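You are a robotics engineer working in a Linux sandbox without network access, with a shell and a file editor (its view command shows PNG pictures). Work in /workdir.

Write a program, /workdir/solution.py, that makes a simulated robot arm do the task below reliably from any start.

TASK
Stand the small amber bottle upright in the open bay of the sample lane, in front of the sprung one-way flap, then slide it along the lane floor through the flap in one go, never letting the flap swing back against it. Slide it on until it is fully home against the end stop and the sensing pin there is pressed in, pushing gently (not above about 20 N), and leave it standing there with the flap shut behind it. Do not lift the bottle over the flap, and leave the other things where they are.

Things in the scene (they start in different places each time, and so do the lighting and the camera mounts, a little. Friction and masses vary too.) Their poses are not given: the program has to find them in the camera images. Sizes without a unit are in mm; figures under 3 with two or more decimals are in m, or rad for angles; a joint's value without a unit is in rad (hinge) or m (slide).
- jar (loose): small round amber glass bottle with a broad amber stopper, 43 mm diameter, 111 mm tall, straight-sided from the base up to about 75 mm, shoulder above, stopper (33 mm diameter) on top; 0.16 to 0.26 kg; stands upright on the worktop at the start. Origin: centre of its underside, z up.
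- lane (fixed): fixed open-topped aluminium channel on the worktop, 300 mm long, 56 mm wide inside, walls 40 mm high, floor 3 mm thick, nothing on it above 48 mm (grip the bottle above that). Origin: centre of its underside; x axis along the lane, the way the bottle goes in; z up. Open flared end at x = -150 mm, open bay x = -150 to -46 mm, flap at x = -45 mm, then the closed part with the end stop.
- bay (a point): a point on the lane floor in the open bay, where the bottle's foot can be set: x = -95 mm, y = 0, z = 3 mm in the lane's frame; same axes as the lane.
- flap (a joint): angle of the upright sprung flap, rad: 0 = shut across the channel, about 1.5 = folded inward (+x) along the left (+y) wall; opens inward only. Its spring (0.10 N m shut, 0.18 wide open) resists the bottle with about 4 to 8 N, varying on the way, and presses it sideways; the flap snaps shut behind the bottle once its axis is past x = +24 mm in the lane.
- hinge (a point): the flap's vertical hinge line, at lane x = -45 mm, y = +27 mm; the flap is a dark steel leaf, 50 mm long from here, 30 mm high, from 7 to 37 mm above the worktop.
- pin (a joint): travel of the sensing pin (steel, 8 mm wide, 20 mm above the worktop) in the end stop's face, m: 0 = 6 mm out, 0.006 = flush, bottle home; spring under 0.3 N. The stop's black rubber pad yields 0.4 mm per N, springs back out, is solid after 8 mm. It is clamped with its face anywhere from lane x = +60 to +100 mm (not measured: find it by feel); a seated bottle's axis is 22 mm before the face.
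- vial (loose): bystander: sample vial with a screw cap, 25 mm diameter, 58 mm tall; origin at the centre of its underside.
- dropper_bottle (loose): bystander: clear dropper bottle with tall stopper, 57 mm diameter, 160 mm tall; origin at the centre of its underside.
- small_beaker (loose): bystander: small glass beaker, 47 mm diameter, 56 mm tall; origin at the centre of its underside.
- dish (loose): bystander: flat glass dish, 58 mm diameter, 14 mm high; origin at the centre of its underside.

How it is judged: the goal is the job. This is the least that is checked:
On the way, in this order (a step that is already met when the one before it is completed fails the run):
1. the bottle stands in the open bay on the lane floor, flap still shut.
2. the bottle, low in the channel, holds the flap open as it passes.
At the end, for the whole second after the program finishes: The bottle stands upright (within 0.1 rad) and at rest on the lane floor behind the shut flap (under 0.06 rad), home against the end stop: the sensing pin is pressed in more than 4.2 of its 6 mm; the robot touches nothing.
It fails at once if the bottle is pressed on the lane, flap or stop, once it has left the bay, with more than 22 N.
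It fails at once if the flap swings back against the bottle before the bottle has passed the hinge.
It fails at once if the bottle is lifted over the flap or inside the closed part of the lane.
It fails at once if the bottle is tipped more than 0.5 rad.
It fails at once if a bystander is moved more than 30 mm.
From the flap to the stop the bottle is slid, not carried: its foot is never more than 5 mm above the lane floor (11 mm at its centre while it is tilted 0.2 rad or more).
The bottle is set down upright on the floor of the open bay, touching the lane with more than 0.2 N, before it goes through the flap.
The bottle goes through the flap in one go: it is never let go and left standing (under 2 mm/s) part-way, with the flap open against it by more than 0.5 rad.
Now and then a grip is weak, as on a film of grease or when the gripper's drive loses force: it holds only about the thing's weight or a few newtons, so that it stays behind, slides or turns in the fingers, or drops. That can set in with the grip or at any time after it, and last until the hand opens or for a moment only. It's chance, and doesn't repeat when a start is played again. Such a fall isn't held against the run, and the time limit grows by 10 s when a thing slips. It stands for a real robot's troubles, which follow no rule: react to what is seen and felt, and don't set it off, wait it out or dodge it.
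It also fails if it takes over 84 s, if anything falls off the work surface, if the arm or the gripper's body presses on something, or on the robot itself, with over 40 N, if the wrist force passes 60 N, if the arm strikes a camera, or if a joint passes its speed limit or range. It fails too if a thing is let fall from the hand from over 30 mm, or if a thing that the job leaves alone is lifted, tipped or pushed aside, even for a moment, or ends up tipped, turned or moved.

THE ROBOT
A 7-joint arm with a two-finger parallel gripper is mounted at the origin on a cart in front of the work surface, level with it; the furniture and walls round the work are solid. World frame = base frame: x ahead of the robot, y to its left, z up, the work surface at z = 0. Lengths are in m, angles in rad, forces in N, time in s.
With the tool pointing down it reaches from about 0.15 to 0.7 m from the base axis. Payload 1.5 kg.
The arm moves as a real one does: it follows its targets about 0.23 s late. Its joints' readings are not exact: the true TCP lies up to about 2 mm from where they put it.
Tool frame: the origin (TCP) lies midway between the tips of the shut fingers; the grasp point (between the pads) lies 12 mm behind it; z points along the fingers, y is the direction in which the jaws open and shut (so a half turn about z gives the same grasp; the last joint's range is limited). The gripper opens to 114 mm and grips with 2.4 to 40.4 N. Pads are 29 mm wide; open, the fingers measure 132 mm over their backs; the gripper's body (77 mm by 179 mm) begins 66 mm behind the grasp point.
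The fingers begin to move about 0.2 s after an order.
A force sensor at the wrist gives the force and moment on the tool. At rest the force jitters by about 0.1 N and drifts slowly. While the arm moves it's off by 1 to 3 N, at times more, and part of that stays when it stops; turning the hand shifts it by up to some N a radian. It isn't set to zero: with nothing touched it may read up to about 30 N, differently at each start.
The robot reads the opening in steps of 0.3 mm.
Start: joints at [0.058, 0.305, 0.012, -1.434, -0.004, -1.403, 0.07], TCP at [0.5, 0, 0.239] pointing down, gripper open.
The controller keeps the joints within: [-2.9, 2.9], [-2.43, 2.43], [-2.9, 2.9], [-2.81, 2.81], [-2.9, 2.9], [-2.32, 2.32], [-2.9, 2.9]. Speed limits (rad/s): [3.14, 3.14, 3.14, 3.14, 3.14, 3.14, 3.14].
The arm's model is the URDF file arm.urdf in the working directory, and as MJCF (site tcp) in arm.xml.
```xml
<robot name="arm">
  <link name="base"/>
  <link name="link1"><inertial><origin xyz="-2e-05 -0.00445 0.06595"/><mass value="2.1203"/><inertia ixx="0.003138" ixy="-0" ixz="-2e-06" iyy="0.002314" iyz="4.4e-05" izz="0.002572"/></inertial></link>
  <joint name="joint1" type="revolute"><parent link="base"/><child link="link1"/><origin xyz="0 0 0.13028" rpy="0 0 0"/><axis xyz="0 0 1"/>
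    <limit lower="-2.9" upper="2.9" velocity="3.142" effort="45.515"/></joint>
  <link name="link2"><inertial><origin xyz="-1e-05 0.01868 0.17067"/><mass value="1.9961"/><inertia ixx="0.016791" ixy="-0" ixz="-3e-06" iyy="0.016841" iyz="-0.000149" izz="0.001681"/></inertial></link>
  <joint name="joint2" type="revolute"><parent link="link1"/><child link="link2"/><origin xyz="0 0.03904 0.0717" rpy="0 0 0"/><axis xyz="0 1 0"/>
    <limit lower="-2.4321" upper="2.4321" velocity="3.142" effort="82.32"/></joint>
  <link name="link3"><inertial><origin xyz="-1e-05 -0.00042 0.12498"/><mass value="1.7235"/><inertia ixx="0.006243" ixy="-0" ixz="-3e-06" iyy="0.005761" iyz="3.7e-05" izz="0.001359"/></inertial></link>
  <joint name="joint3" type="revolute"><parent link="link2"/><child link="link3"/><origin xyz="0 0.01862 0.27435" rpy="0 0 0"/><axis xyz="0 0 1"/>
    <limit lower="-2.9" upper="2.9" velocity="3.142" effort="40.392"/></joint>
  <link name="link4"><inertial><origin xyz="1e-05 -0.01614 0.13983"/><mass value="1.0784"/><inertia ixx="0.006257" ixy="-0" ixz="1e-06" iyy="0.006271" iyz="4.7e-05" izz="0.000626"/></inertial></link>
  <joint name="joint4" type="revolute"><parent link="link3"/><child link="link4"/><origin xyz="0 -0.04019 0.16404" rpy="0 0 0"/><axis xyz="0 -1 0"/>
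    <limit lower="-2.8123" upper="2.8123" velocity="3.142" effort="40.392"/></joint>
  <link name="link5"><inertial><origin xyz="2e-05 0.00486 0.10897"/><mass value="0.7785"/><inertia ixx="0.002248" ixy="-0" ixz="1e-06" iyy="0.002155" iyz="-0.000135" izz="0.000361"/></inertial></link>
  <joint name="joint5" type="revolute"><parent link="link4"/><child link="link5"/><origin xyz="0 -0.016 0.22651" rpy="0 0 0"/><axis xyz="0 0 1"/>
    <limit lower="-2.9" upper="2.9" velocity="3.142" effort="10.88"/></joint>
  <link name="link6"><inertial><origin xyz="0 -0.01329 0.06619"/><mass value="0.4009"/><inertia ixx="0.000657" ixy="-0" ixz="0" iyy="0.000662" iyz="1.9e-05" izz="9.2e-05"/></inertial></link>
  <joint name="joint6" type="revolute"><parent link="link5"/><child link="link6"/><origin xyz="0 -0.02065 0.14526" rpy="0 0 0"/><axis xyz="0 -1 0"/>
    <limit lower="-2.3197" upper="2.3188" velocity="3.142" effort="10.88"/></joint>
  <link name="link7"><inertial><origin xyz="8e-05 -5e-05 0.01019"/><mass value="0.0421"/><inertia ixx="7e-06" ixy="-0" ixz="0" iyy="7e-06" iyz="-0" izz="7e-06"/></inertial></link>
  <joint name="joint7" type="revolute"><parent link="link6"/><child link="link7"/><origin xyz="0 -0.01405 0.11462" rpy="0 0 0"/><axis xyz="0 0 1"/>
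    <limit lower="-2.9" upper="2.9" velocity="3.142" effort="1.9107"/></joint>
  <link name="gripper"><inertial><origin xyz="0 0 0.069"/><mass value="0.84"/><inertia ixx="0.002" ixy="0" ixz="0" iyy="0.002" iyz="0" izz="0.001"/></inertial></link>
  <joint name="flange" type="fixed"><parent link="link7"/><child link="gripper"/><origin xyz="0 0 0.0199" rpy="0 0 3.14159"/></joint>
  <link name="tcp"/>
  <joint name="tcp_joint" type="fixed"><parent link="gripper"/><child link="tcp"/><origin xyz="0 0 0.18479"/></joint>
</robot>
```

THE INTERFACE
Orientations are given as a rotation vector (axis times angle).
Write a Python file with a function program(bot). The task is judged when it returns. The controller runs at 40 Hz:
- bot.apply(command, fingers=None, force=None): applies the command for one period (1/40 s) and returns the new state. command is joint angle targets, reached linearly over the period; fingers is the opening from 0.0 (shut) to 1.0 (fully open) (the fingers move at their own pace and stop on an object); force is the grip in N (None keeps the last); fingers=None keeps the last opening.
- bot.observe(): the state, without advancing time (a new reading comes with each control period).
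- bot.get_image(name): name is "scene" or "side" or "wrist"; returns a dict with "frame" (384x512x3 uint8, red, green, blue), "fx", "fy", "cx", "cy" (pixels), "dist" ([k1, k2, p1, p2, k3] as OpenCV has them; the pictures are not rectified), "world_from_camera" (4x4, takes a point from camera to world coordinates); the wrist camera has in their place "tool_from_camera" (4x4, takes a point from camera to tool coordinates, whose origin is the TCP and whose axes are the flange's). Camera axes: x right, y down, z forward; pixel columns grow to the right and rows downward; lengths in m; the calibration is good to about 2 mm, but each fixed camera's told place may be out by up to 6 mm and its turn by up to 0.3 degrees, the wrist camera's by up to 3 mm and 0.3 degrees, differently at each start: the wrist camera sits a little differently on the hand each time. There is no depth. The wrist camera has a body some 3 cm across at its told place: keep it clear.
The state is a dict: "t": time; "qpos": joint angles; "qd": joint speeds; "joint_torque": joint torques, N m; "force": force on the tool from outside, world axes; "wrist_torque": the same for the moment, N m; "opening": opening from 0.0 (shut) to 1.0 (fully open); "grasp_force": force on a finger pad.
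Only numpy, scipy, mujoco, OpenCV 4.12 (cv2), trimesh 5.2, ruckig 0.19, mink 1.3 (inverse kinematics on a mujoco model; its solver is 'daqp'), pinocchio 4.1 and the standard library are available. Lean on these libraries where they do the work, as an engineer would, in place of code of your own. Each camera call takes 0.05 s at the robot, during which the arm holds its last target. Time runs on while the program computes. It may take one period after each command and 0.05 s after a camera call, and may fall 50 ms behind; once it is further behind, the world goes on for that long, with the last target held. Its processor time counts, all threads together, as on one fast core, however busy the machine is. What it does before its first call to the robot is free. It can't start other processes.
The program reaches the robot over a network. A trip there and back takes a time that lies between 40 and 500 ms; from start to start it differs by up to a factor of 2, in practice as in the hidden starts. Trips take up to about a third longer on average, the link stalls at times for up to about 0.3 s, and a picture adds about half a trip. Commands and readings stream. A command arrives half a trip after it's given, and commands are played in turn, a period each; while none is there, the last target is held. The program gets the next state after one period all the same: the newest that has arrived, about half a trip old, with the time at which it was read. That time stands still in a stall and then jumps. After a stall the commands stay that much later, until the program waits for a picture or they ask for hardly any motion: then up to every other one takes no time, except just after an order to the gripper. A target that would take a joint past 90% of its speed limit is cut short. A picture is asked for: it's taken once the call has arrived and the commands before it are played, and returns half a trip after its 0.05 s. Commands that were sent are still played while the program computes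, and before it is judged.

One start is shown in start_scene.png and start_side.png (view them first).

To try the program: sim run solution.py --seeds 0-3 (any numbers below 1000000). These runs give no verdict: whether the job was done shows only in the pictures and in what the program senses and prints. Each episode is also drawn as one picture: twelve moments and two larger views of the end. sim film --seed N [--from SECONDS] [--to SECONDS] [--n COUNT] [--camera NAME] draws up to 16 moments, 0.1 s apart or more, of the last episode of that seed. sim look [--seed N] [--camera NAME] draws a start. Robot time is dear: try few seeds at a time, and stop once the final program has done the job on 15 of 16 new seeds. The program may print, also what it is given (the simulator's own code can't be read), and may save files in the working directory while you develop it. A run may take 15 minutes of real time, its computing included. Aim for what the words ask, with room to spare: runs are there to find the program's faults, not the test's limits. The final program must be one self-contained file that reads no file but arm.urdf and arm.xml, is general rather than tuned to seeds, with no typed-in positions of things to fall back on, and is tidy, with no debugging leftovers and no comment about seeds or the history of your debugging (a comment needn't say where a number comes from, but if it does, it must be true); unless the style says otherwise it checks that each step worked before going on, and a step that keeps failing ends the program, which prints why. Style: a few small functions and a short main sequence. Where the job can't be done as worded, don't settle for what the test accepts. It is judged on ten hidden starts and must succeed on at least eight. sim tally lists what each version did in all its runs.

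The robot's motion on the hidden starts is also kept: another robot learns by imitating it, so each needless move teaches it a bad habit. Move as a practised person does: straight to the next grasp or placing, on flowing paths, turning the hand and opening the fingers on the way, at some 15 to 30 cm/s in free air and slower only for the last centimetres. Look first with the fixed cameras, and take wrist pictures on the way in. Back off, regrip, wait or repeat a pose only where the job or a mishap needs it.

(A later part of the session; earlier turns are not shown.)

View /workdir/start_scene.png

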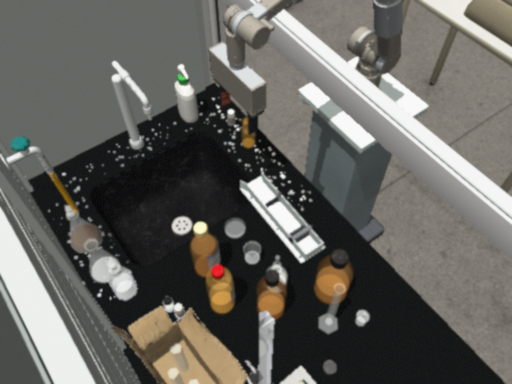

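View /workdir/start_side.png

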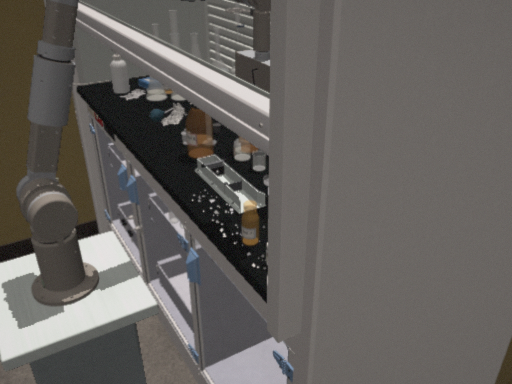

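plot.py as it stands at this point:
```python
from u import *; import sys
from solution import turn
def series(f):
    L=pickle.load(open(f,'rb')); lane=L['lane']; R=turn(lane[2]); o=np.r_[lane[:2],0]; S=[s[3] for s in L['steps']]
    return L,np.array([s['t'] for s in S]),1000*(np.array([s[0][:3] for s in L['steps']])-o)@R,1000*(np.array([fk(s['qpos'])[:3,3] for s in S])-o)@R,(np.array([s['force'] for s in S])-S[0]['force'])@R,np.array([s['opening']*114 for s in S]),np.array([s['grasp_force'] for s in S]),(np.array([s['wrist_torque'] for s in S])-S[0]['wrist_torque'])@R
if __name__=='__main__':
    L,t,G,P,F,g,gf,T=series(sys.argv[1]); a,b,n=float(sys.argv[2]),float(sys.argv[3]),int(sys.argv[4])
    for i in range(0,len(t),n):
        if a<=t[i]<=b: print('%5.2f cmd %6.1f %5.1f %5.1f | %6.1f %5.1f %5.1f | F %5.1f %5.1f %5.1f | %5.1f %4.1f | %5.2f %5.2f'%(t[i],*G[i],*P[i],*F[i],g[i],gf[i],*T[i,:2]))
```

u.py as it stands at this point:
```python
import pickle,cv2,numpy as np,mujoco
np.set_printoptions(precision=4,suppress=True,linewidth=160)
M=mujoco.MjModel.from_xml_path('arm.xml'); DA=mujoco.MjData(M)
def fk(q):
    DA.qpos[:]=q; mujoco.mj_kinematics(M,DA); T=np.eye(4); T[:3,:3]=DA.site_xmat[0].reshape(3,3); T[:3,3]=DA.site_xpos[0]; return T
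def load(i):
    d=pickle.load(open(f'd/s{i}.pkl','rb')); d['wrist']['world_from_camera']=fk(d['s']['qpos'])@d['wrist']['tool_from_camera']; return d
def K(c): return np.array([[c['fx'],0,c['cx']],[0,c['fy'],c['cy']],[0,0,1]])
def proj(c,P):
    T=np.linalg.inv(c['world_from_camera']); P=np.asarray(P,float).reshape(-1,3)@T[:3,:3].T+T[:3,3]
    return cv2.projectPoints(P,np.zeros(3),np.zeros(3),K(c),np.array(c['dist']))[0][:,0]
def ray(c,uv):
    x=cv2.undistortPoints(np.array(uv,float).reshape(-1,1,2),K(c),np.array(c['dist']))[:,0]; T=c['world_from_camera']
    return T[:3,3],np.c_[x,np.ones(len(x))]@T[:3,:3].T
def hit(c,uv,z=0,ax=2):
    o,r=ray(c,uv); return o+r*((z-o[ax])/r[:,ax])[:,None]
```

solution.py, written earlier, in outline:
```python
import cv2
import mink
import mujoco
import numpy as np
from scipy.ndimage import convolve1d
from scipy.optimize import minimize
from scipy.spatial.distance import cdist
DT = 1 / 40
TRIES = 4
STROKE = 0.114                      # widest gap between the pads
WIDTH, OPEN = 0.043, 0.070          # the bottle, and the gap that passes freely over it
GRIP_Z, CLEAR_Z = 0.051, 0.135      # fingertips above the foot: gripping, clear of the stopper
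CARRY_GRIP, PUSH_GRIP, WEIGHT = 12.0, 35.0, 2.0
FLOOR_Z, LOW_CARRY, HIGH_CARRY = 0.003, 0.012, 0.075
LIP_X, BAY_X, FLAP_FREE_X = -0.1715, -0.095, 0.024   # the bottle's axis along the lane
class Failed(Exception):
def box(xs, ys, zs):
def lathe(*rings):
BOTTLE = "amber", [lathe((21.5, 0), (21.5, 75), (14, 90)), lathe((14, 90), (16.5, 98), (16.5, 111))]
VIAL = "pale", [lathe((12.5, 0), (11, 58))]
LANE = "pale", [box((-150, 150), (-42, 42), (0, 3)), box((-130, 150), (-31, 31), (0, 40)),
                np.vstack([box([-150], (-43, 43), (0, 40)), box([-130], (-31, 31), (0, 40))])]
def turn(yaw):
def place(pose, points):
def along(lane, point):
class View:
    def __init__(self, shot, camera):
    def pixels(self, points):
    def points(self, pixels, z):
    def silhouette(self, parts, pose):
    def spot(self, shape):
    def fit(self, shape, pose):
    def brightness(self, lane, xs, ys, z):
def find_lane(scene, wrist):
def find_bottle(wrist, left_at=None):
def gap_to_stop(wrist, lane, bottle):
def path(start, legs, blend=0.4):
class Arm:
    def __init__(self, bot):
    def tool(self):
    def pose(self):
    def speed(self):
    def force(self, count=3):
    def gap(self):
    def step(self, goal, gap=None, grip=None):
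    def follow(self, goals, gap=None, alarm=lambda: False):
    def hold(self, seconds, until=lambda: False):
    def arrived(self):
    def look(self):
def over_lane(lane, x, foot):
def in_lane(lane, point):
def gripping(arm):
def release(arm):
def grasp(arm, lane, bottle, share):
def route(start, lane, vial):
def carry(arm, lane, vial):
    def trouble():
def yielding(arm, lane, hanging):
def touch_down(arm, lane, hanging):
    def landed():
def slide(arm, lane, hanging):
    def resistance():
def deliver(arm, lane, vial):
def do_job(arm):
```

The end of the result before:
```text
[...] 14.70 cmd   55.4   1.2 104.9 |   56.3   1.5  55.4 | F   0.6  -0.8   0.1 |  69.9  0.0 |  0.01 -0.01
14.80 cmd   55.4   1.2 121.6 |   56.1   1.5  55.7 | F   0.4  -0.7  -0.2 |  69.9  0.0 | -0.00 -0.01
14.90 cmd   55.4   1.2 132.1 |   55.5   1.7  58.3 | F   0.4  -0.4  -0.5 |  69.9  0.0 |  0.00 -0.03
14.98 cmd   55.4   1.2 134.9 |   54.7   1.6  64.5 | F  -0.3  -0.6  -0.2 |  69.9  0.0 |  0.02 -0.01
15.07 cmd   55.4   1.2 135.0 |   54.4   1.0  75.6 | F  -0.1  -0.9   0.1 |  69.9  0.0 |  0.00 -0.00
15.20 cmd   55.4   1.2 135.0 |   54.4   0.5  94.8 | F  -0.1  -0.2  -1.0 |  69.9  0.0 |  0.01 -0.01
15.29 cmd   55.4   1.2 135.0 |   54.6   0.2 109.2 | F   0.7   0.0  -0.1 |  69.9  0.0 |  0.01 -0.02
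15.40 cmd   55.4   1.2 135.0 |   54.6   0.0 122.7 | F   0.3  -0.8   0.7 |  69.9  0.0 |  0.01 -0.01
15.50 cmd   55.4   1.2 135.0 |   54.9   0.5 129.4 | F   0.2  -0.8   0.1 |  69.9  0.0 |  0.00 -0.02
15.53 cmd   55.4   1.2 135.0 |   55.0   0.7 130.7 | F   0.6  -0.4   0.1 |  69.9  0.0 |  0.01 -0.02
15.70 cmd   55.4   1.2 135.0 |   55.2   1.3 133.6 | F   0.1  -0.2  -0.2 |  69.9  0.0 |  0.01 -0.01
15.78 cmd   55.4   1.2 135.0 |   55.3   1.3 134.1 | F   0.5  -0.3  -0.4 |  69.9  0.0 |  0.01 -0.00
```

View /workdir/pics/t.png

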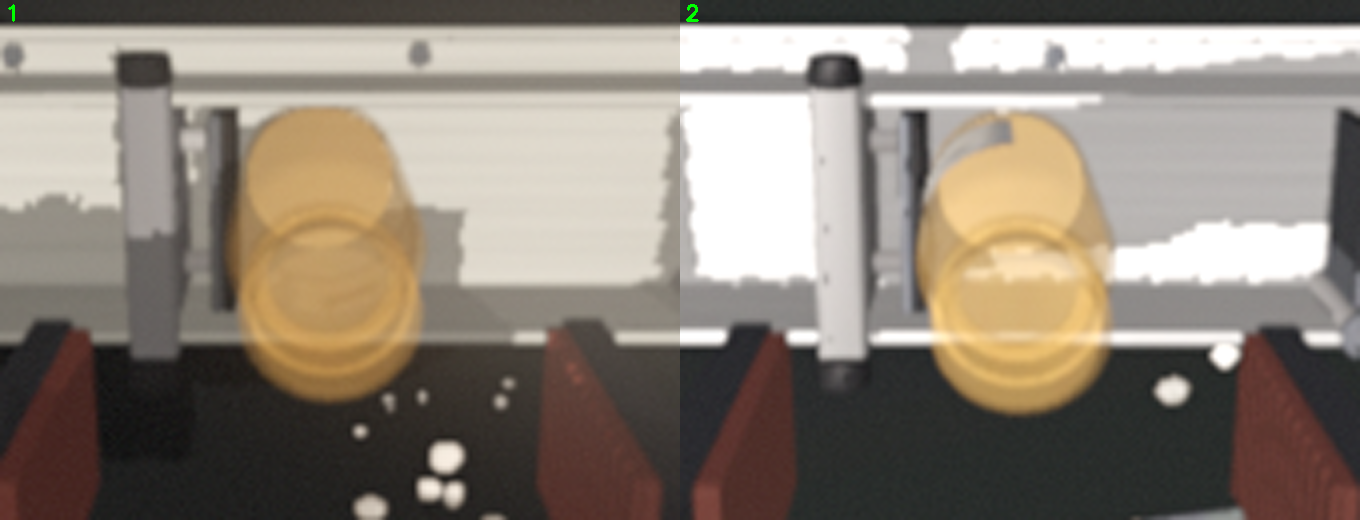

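```bash
cd /workdir; python plot.py d/e2.pkl 8.5 22 4 | awk '$8<70 || 1' | cut -c1-86; python - <<'E'
from u import *; import solution as so
L=pickle.load(open('d/e2.pkl','rb')); ims=[]
for n,r,s in L['pics'][2:]:
    w=so.View(r,fk(s['qpos'])@r['tool_from_camera']); b,sh=so.find_bottle(w,fk(s['qpos'])[:2,3]); print(so.along(L['lane'],b),sh,so.gap_to_stop(w,L['lane'],b))
    ims.append(np.vstack([cv2.resize(x[140:270,180:350],None,fx=4,fy=4,interpolation=cv2.INTER_CUBIC) for x in (r['frame'][:,:,::-1],np.dstack([w.masks['amber']*255]*2+[w.silhouette(so.BOTTLE[1],b)]))]))
cv2.imwrite('pics/t.png',np.hstack(ims))
E
```

View /workdir/pics/t.png

```text
 8.50 cmd  -25.6  -0.0  55.1 |  -62.6  -0.5  54.5 | F  -7.9   1.6   3.0 |  41.5 35.0 |
 8.61 cmd  -20.6   0.0  55.1 |  -58.5  -1.3  54.5 | F  -8.1   1.1   2.5 |  41.5 35.0 |
 8.71 cmd  -15.6  -0.0  55.0 |  -53.3  -2.3  54.5 | F  -7.3   0.1   0.9 |  41.5 35.0 |
 8.79 cmd  -10.6   0.0  54.7 |  -49.7  -2.9  54.6 | F  -8.4  -0.7   1.3 |  41.5 35.0 |
 8.90 cmd   -5.6  -0.0  54.7 |  -44.8  -4.4  54.7 | F  -7.5  -2.2  -1.1 |  41.5 35.0 |
 9.00 cmd   -0.6   0.0  54.6 |  -37.8  -5.0  55.0 | F  -6.1  -1.8  -1.5 |  41.5 35.0 |
 9.11 cmd    4.4  -0.0  54.8 |  -31.5  -5.0  55.1 | F  -5.8  -2.2  -1.6 |  41.5 35.0 |
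 9.20 cmd    9.4   0.0  54.8 |  -26.9  -5.0  55.1 | F  -5.5  -2.5  -2.2 |  41.5 35.0 |
 9.29 cmd   14.4   0.0  54.6 |  -21.4  -4.9  55.0 | F  -4.9  -2.4  -1.6 |  41.5 35.0 |
 9.40 cmd   19.4  -0.0  54.7 |  -14.2  -4.8  55.0 | F  -3.8  -2.6  -1.6 |  41.5 35.0 |
 9.50 cmd   24.4   0.0  54.7 |   -4.8  -4.6  55.0 | F  -3.0  -2.8  -2.5 |  41.5 35.0 |
 9.58 cmd   29.4  -0.0  54.9 |    1.3  -3.6  55.3 | F  -2.2  -3.4  -2.0 |  41.5 35.0 |
 9.71 cmd   34.4   0.0  55.0 |    8.2  -2.2  55.2 | F  -2.4  -3.9  -1.8 |  41.5 35.0 |
 9.81 cmd   39.4  -0.0  54.7 |   14.9  -1.5  55.2 | F  -0.8  -4.1  -2.3 |  41.5 35.0 |
 9.88 cmd   44.0   0.0  54.8 |   18.9  -0.1  55.1 | F  -0.9  -2.3  -1.6 |  41.5 35.0 |
 9.99 cmd   47.6  -0.0  54.4 |   26.5   6.9  54.4 | F  -1.1  -0.4   0.2 |  41.5 35.0 |
10.11 cmd   50.3  -0.0  54.8 |   30.2   5.9  54.4 | F  -1.9   1.1   1.6 |  41.5 35.0 |
10.21 cmd   52.3   0.0  54.6 |   33.3   2.7  54.4 | F  -1.6   0.2   0.0 |  41.5 35.0 |
10.29 cmd   54.3   0.0  54.4 |   37.0   1.7  54.4 | F  -1.3  -0.1  -0.3 |  41.5 35.0 |
10.39 cmd   56.3   0.0  54.4 |   40.9   1.0  54.4 | F  -1.4   0.7   0.5 |  41.5 35.0 |
10.51 cmd   58.3  -0.0  54.5 |   42.8   0.5  54.4 | F  -3.2   1.6   1.5 |  41.5 35.0 |
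10.61 cmd   60.3  -0.0  54.9 |   43.5  -0.2  54.5 | F  -4.5   2.6   2.2 |  41.5 35.0 |
10.70 cmd   62.3   0.0  55.1 |   44.0  -0.8  54.5 | F  -5.3   2.5   3.5 |  41.5 35.0 |
10.81 cmd   57.6   3.2  55.4 |   44.7  -0.9  54.5 | F  -7.6   2.8   4.7 |  41.5 35.0 |
10.91 cmd   47.7   1.8  55.6 |   45.1  -1.0  54.6 | F  -9.1   3.1   5.4 |  41.5 35.1 |
11.01 cmd   38.6   0.3  55.7 |   45.5  -1.0  54.6 | F -10.3   3.2   5.8 |  41.5 35.1 |
11.09 cmd   38.1   0.3  55.8 |   45.9  -1.1  54.6 | F -10.8   3.5   5.9 |  41.5 35.1 |
11.21 cmd   38.1   0.4  55.9 |   46.4  -1.1  54.7 | F -11.1   3.3   5.9 |  41.5 35.1 |
11.30 cmd   38.5   0.4  55.9 |   46.2  -1.0  54.6 | F  -9.4   3.3   7.2 |  41.5 35.1 |
11.41 cmd   40.9   0.4  55.6 |   45.4  -1.0  54.4 | F  -4.5   3.1   4.6 |  41.5 35.0 |
11.50 cmd   43.6   0.3  55.0 |   44.7  -0.7  54.3 | F  -2.9   1.6   2.3 |  41.5 35.0 |
11.60 cmd   43.8  -0.3  54.6 |   43.9  -0.5  54.3 | F  -1.4   0.1   0.2 |  41.5 35.0 |
11.69 cmd   44.2  -0.5  54.2 |   42.8  -0.3  54.4 | F  -0.8  -0.5  -1.4 |  41.5 35.0 |
11.80 cmd   43.6   0.5  54.2 |   42.0   0.8  54.5 | F  -0.4   0.0  -1.4 |  41.5 35.0 |
11.88 cmd   43.5   0.8  54.3 |   41.7   0.9  54.6 | F  -0.5  -0.4  -1.5 |  41.5 35.0 |
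12.01 cmd   43.5   0.8  54.3 |   41.5   1.3  54.6 | F  -0.5  -0.2  -1.4 |  41.5 35.0 |
12.11 cmd   43.5   0.8  54.3 |   42.3   1.1  55.2 | F  -0.5   0.1  -2.1 |  41.5 35.0 |
12.19 cmd   43.5   0.8  54.3 |   42.5   0.8  55.5 | F  -1.1  -0.1  -2.0 |  41.5 35.0 |
12.30 cmd   43.5   0.8  54.3 |   42.7   0.9  55.5 | F  -1.4  -0.2  -2.1 |  41.5 35.0 |
12.41 cmd   43.5   0.8  54.3 |   44.0   0.4  55.7 | F  -0.3   0.1  -0.1 |  44.4  0.1 |
12.50 cmd   43.5   0.8  54.3 |   45.7   0.0  56.0 | F  -0.6  -0.3  -0.2 |  53.6  0.0 |
12.61 cmd   43.5   0.8  55.2 |   46.3   0.6  55.5 | F  -0.6   0.0  -0.3 |  65.5  0.0 |
12.71 cmd   43.5   0.8  62.1 |   46.4   1.1  55.1 | F  -0.6   0.1   0.3 |  69.6  0.0 |
12.79 cmd   43.5   0.8  76.9 |   46.3   1.3  55.0 | F  -0.3   0.1   0.1 |  69.9  0.0 |
12.91 cmd   43.5   0.8  94.8 |   46.0   1.3  54.8 | F  -0.3   0.2   0.0 |  69.9  0.0 |
13.01 cmd   43.5   0.8 112.6 |   45.3   1.3  54.8 | F  -0.1   0.0  -0.1 |  69.9  0.0 |
13.11 cmd   43.5   0.8 127.3 |   43.7   1.4  54.9 | F  -0.2  -0.3  -0.2 |  69.9  0.0 |
13.20 cmd   43.5   0.8 134.1 |   41.7   1.4  58.7 | F  -0.4   0.1  -1.2 |  69.9  0.0 |
13.31 cmd   43.5   0.8 135.0 |   41.1   0.1  71.8 | F   0.7   0.1  -0.5 |  69.9  0.0 |
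13.38 cmd   43.5   0.8 135.0 |   41.2  -0.9  82.2 | F  -0.4  -0.5  -0.7 |  69.9  0.0 |
13.49 cmd   43.5   0.8 135.0 |   41.7  -1.3 101.0 | F   0.2  -0.0  -0.0 |  69.9  0.0 |
13.61 cmd   43.5   0.8 135.0 |   41.9  -1.6 117.4 | F  -0.9   0.0   0.4 |  69.9  0.0 |
13.70 cmd   43.5   0.8 135.0 |   42.0  -1.2 125.7 | F  -0.8   0.0   0.2 |  69.9  0.0 |
13.80 cmd   43.5   0.8 135.0 |   42.5  -0.3 130.5 | F  -0.4  -0.1   0.1 |  69.9  0.0 |
13.90 cmd   43.5   0.8 135.0 |   42.9   0.3 132.7 | F  -0.1  -0.2   0.2 |  69.9  0.0 |
14.01 cmd   43.5   0.8 135.0 |   43.1   0.6 133.8 | F  -0.4   0.2  -0.3 |  69.9  0.0 |
14.10 cmd   43.5   0.8 135.0 |   43.2   0.7 134.3 | F  -0.2  -0.2  -0.2 |  69.9  0.0 |
14.69 cmd   43.5   0.8 135.0 |   43.4   0.7 135.0 | F   0.0  -0.2  -0.2 |  69.9  0.0 |
14.79 cmd   43.5   0.8 133.5 |   43.4   0.7 135.0 | F  -0.1  -0.1  -0.2 |  69.9  0.0 |
14.90 cmd   43.4   1.0 126.5 |   43.4   0.7 135.0 | F   0.1  -0.1  -0.2 |  69.9  0.0 |
14.99 cmd   43.2   1.3 114.0 |   43.4   0.7 135.0 | F  -0.0  -0.1  -0.2 |  69.9  0.0 |
15.09 cmd   43.0   1.6 100.0 |   43.4   0.7 135.0 | F   0.0   0.0  -0.2 |  69.9  0.0 |
15.18 cmd   42.8   1.9  86.0 |   43.4   0.7 135.0 | F   0.1  -0.0  -0.3 |  69.9  0.0 |
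15.29 cmd   42.6   2.3  72.1 |   44.1   0.1 134.9 | F  -0.2  -0.0   0.4 |  69.9  0.0 |
15.40 cmd   42.4   2.6  60.5 |   45.7  -0.4 129.7 | F  -0.3  -0.2   1.1 |  69.9  0.0 |
15.50 cmd   42.3   2.7  54.9 |   45.7   0.8 118.5 | F   0.1   0.5   0.2 |  69.9  0.0 |
15.60 cmd   42.3   2.7  54.0 |   45.2   1.8 105.0 | F  -0.4   0.3   0.5 |  69.9  0.0 |
15.70 cmd   42.3   2.7  54.0 |   44.8   2.3  91.3 | F  -0.1  -0.1   0.7 |  69.9  0.0 |
15.80 cmd   42.3   2.7  54.0 |   44.4   2.6  78.1 | F   0.5  -0.1   0.5 |  69.9  0.0 |
15.90 cmd   42.3   2.7  54.0 |   43.9   3.0  67.2 | F   0.5  -0.1  -0.1 |  69.9  0.0 |
15.99 cmd   42.3   2.7  54.0 |   43.3   3.1  60.7 | F  -0.6   0.1   0.1 |  69.9  0.0 |
16.10 cmd   42.3   2.7  54.0 |   42.9   2.8  57.0 | F   0.2   0.3   0.0 |  69.9  0.0 |
16.18 cmd   42.3   2.7  54.0 |   42.7   2.7  55.6 | F  -0.1  -0.1   0.0 |  67.7  0.0 |
16.29 cmd   42.3   2.7  54.0 |   42.5   2.6  54.8 | F  -0.2  -0.3  -0.0 |  56.8  0.0 |
16.40 cmd   42.3   2.7  54.0 |   42.4   2.6  54.4 | F  -0.2  -0.3  -0.1 |  44.7  0.0 |
16.49 cmd   42.4  -0.0  54.5 |   42.1   2.5  54.4 | F  -0.2  -0.2   0.6 |  41.8 12.0 |
16.60 cmd   43.3  -0.0  54.6 |   42.1   2.6  54.4 | F  -0.1   0.0   0.9 |  41.8 12.0 |
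16.69 cmd   45.1  -0.0  54.6 |   42.1   2.6  54.3 | F  -0.3  -0.1   1.1 |  41.8 12.0 |
16.79 cmd   47.1  -0.0  54.7 |   42.2   2.6  54.3 | F  -0.3  -0.1   1.3 |  41.5 35.0 |
16.79 cmd   49.1   0.0  54.7 |   42.2   2.6  54.3 | F  -0.3  -0.1   1.3 |  41.5 35.0 |
16.98 cmd   51.1   0.0  55.1 |   42.2   2.6  54.3 | F  -0.3   0.1   5.1 |  41.5 35.0 |
17.08 cmd   53.1   0.0  55.4 |   42.3   2.4  54.3 | F  -0.7   0.9   5.6 |  41.5 35.0 |
17.20 cmd   55.1  -0.0  55.6 |   42.3   2.3  54.3 | F  -1.3   1.5   5.9 |  41.5 35.0 |
17.29 cmd   57.1  -0.0  55.7 |   42.4   2.1  54.4 | F  -1.6   1.8   6.4 |  41.5 35.0 |
17.39 cmd   59.1   0.0  55.8 |   42.5   1.9  54.4 | F  -2.1   2.5   7.3 |  41.5 35.0 |
17.49 cmd   61.1   0.0  56.0 |   42.7   1.7  54.5 | F  -3.0   2.7   7.3 |  41.5 35.0 |
17.59 cmd   63.1  -0.0  56.1 |   42.9   1.6  54.5 | F  -3.8   2.7   7.5 |  41.5 35.0 |
17.70 cmd   65.1  -0.0  56.2 |   43.1   1.4  54.6 | F  -4.2   3.4   7.4 |  41.5 35.0 |
17.80 cmd   67.1   0.0  56.2 |   43.4   1.1  54.6 | F  -4.6   4.1   7.6 |  41.5 35.0 |
17.90 cmd   69.1   0.0  56.3 |   43.6   0.8  54.7 | F  -5.1   4.7   7.8 |  41.5 35.0 |
18.00 cmd   64.3   4.1  56.4 |   44.1   0.5  54.7 | F  -6.1   4.3   7.9 |  41.5 35.1 |
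18.09 cmd   54.1   4.5  56.5 |   44.5   0.3  54.7 | F  -7.2   4.2   8.4 |  41.5 35.1 |
18.19 cmd   44.3   2.7  56.6 |   44.9   0.2  54.8 | F  -8.2   4.0   8.9 |  41.5 35.1 |
18.29 cmd   39.1   1.8  56.7 |   45.4   0.0  54.8 | F  -9.2   4.3   9.5 |  41.5 35.1 |
18.38 cmd   38.6   1.8  56.9 |   45.7  -0.1  54.8 | F -10.2   4.5   9.9 |  41.5 35.1 |
18.48 cmd   38.0   1.8  57.0 |   46.0  -0.1  54.9 | F -10.7   4.7   9.3 |  41.5 35.1 |
18.59 cmd   38.5   1.8  57.0 |   45.7   0.0  54.8 | F  -8.9   3.5  10.3 |  41.5 35.1 |
18.68 cmd   40.4   1.4  56.6 |   45.0   0.2  54.6 | F  -4.7   2.1   8.1 |  41.5 35.0 |
18.79 cmd   43.9   1.4  55.8 |   44.2   0.9  54.4 | F  -1.4   0.3   5.6 |  41.5 35.0 |
18.90 cmd   45.3   1.2  55.3 |   43.4   0.9  54.3 | F   0.6   0.7   3.2 |  41.5 35.0 |
18.97 cmd   45.3   1.4  54.8 |   43.1   1.3  54.3 | F   1.0  -0.4   1.2 |  41.5 35.0 |
18.97 cmd   45.6   1.2  54.7 |   43.1   1.3  54.3 | F   1.0  -0.4   1.2 |  41.5 35.0 |
19.20 cmd   40.9   2.6  54.5 |   38.5   2.5  54.5 | F  -0.2   0.1  -1.6 |  41.5 35.0 |
19.29 cmd   39.6   2.5  54.4 |   37.9   2.3  54.5 | F  -0.1  -0.1  -1.1 |  41.5 35.0 |
19.39 cmd   39.2   2.4  54.7 |   37.4   2.4  55.2 | F  -0.8  -0.7  -2.0 |  41.5 35.0 |
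19.50 cmd   41.0   2.5  55.8 |   40.6   2.1  56.5 | F  -0.2  -0.2  -1.8 |  41.5 35.0 |
19.59 cmd   43.6   2.1  56.7 |   42.5   1.8  56.8 | F  -1.2   0.6  -1.1 |  41.5 35.0 |
19.68 cmd   43.3   2.1  56.4 |   42.7   1.5  56.6 | F  -1.5   0.9  -1.8 |  41.5 35.0 |
19.78 cmd   42.9   1.4  56.0 |   42.9   1.0  56.0 | F  -1.7   0.1  -0.9 |  41.5 35.0 |
19.90 cmd   43.3   1.5  54.9 |   42.5   1.7  54.7 | F  -0.3   0.1  -1.9 |  41.5 35.0 |
20.00 cmd   43.8   2.5  54.1 |   42.3   2.3  54.5 | F  -0.2  -0.3  -1.9 |  41.5 35.0 |
20.09 cmd   43.8   2.5  54.1 |   41.7   3.0  54.5 | F  -0.5   0.2  -1.7 |  41.5 35.0 |
20.17 cmd   43.8   2.5  54.1 |   41.4   3.2  54.5 | F  -0.5   0.1  -1.6 |  41.5 35.0 |
20.30 cmd   43.8   2.5  54.1 |   41.8   3.0  55.0 | F  -0.5   0.3  -1.8 |  41.5 35.0 |
20.40 cmd   43.8   2.5  54.1 |   42.1   2.4  55.4 | F  -0.6  -0.0  -1.9 |  41.5 35.0 |
20.50 cmd   43.8   2.5  54.1 |   42.6   2.4  55.3 | F  -0.9   0.1  -1.8 |  41.5 35.0 |
20.60 cmd   43.8   2.5  54.1 |   44.1   1.7  55.7 | F   0.1  -0.2   0.1 |  46.6  0.0 |
20.70 cmd   43.8   2.5  54.2 |   45.2   1.5  55.8 | F   0.1  -0.1  -0.1 |  57.2  0.0 |
20.80 cmd   43.8   2.5  56.0 |   45.4   1.8  55.6 | F  -0.2   0.2  -0.1 |  67.4  0.0 |
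20.90 cmd   43.8   2.5  65.0 |   45.3   2.0  55.1 | F  -0.6   0.2   0.1 |  69.6  0.0 |
20.99 cmd   43.8   2.5  81.2 |   45.1   2.2  54.8 | F  -0.1   0.1  -0.1 |  69.9  0.0 |
21.10 cmd   43.8   2.5  99.1 |   45.0   2.3  54.6 | F   0.3  -0.0  -0.1 |  69.9  0.0 |
21.19 cmd   43.8   2.5 116.7 |   44.7   2.6  54.6 | F  -0.0   0.3   0.0 |  69.9  0.0 |
21.29 cmd   43.8   2.5 129.8 |   43.6   3.5  55.3 | F   0.3   0.0  -0.8 |  69.9  0.0 |
21.40 cmd   43.8   2.5 134.6 |   42.8   3.7  63.6 | F  -0.3   0.3  -1.3 |  69.9  0.0 |
21.50 cmd   43.8   2.5 135.0 |   43.5   2.8  77.9 | F   0.3  -0.5  -0.6 |  69.9  0.0 |
21.59 cmd   43.8   2.5 135.0 |   44.2   1.9  92.6 | F  -0.7   0.2  -0.3 |  69.9  0.0 |
21.70 cmd   43.8   2.5 135.0 |   44.4   1.6 109.6 | F  -0.6   0.4   0.8 |  69.9  0.0 |
21.77 cmd   43.8   2.5 135.0 |   44.4   1.5 118.1 | F  -0.5  -0.0   0.5 |  69.9  0.0 |
21.88 cmd   43.8   2.5 135.0 |   44.2   1.9 127.1 | F  -0.9  -0.5   0.7 |  69.9  0.0 |
21.99 cmd   43.8   2.5 135.0 |   43.9   2.3 131.5 | F  -0.5  -0.3  -0.1 |  69.9  0.0 |
0.04230513476298188 0.5713004484304933 0.013400000000000068
0.04230175457631301 0.6142254370102471 0.00020000000000003175
```

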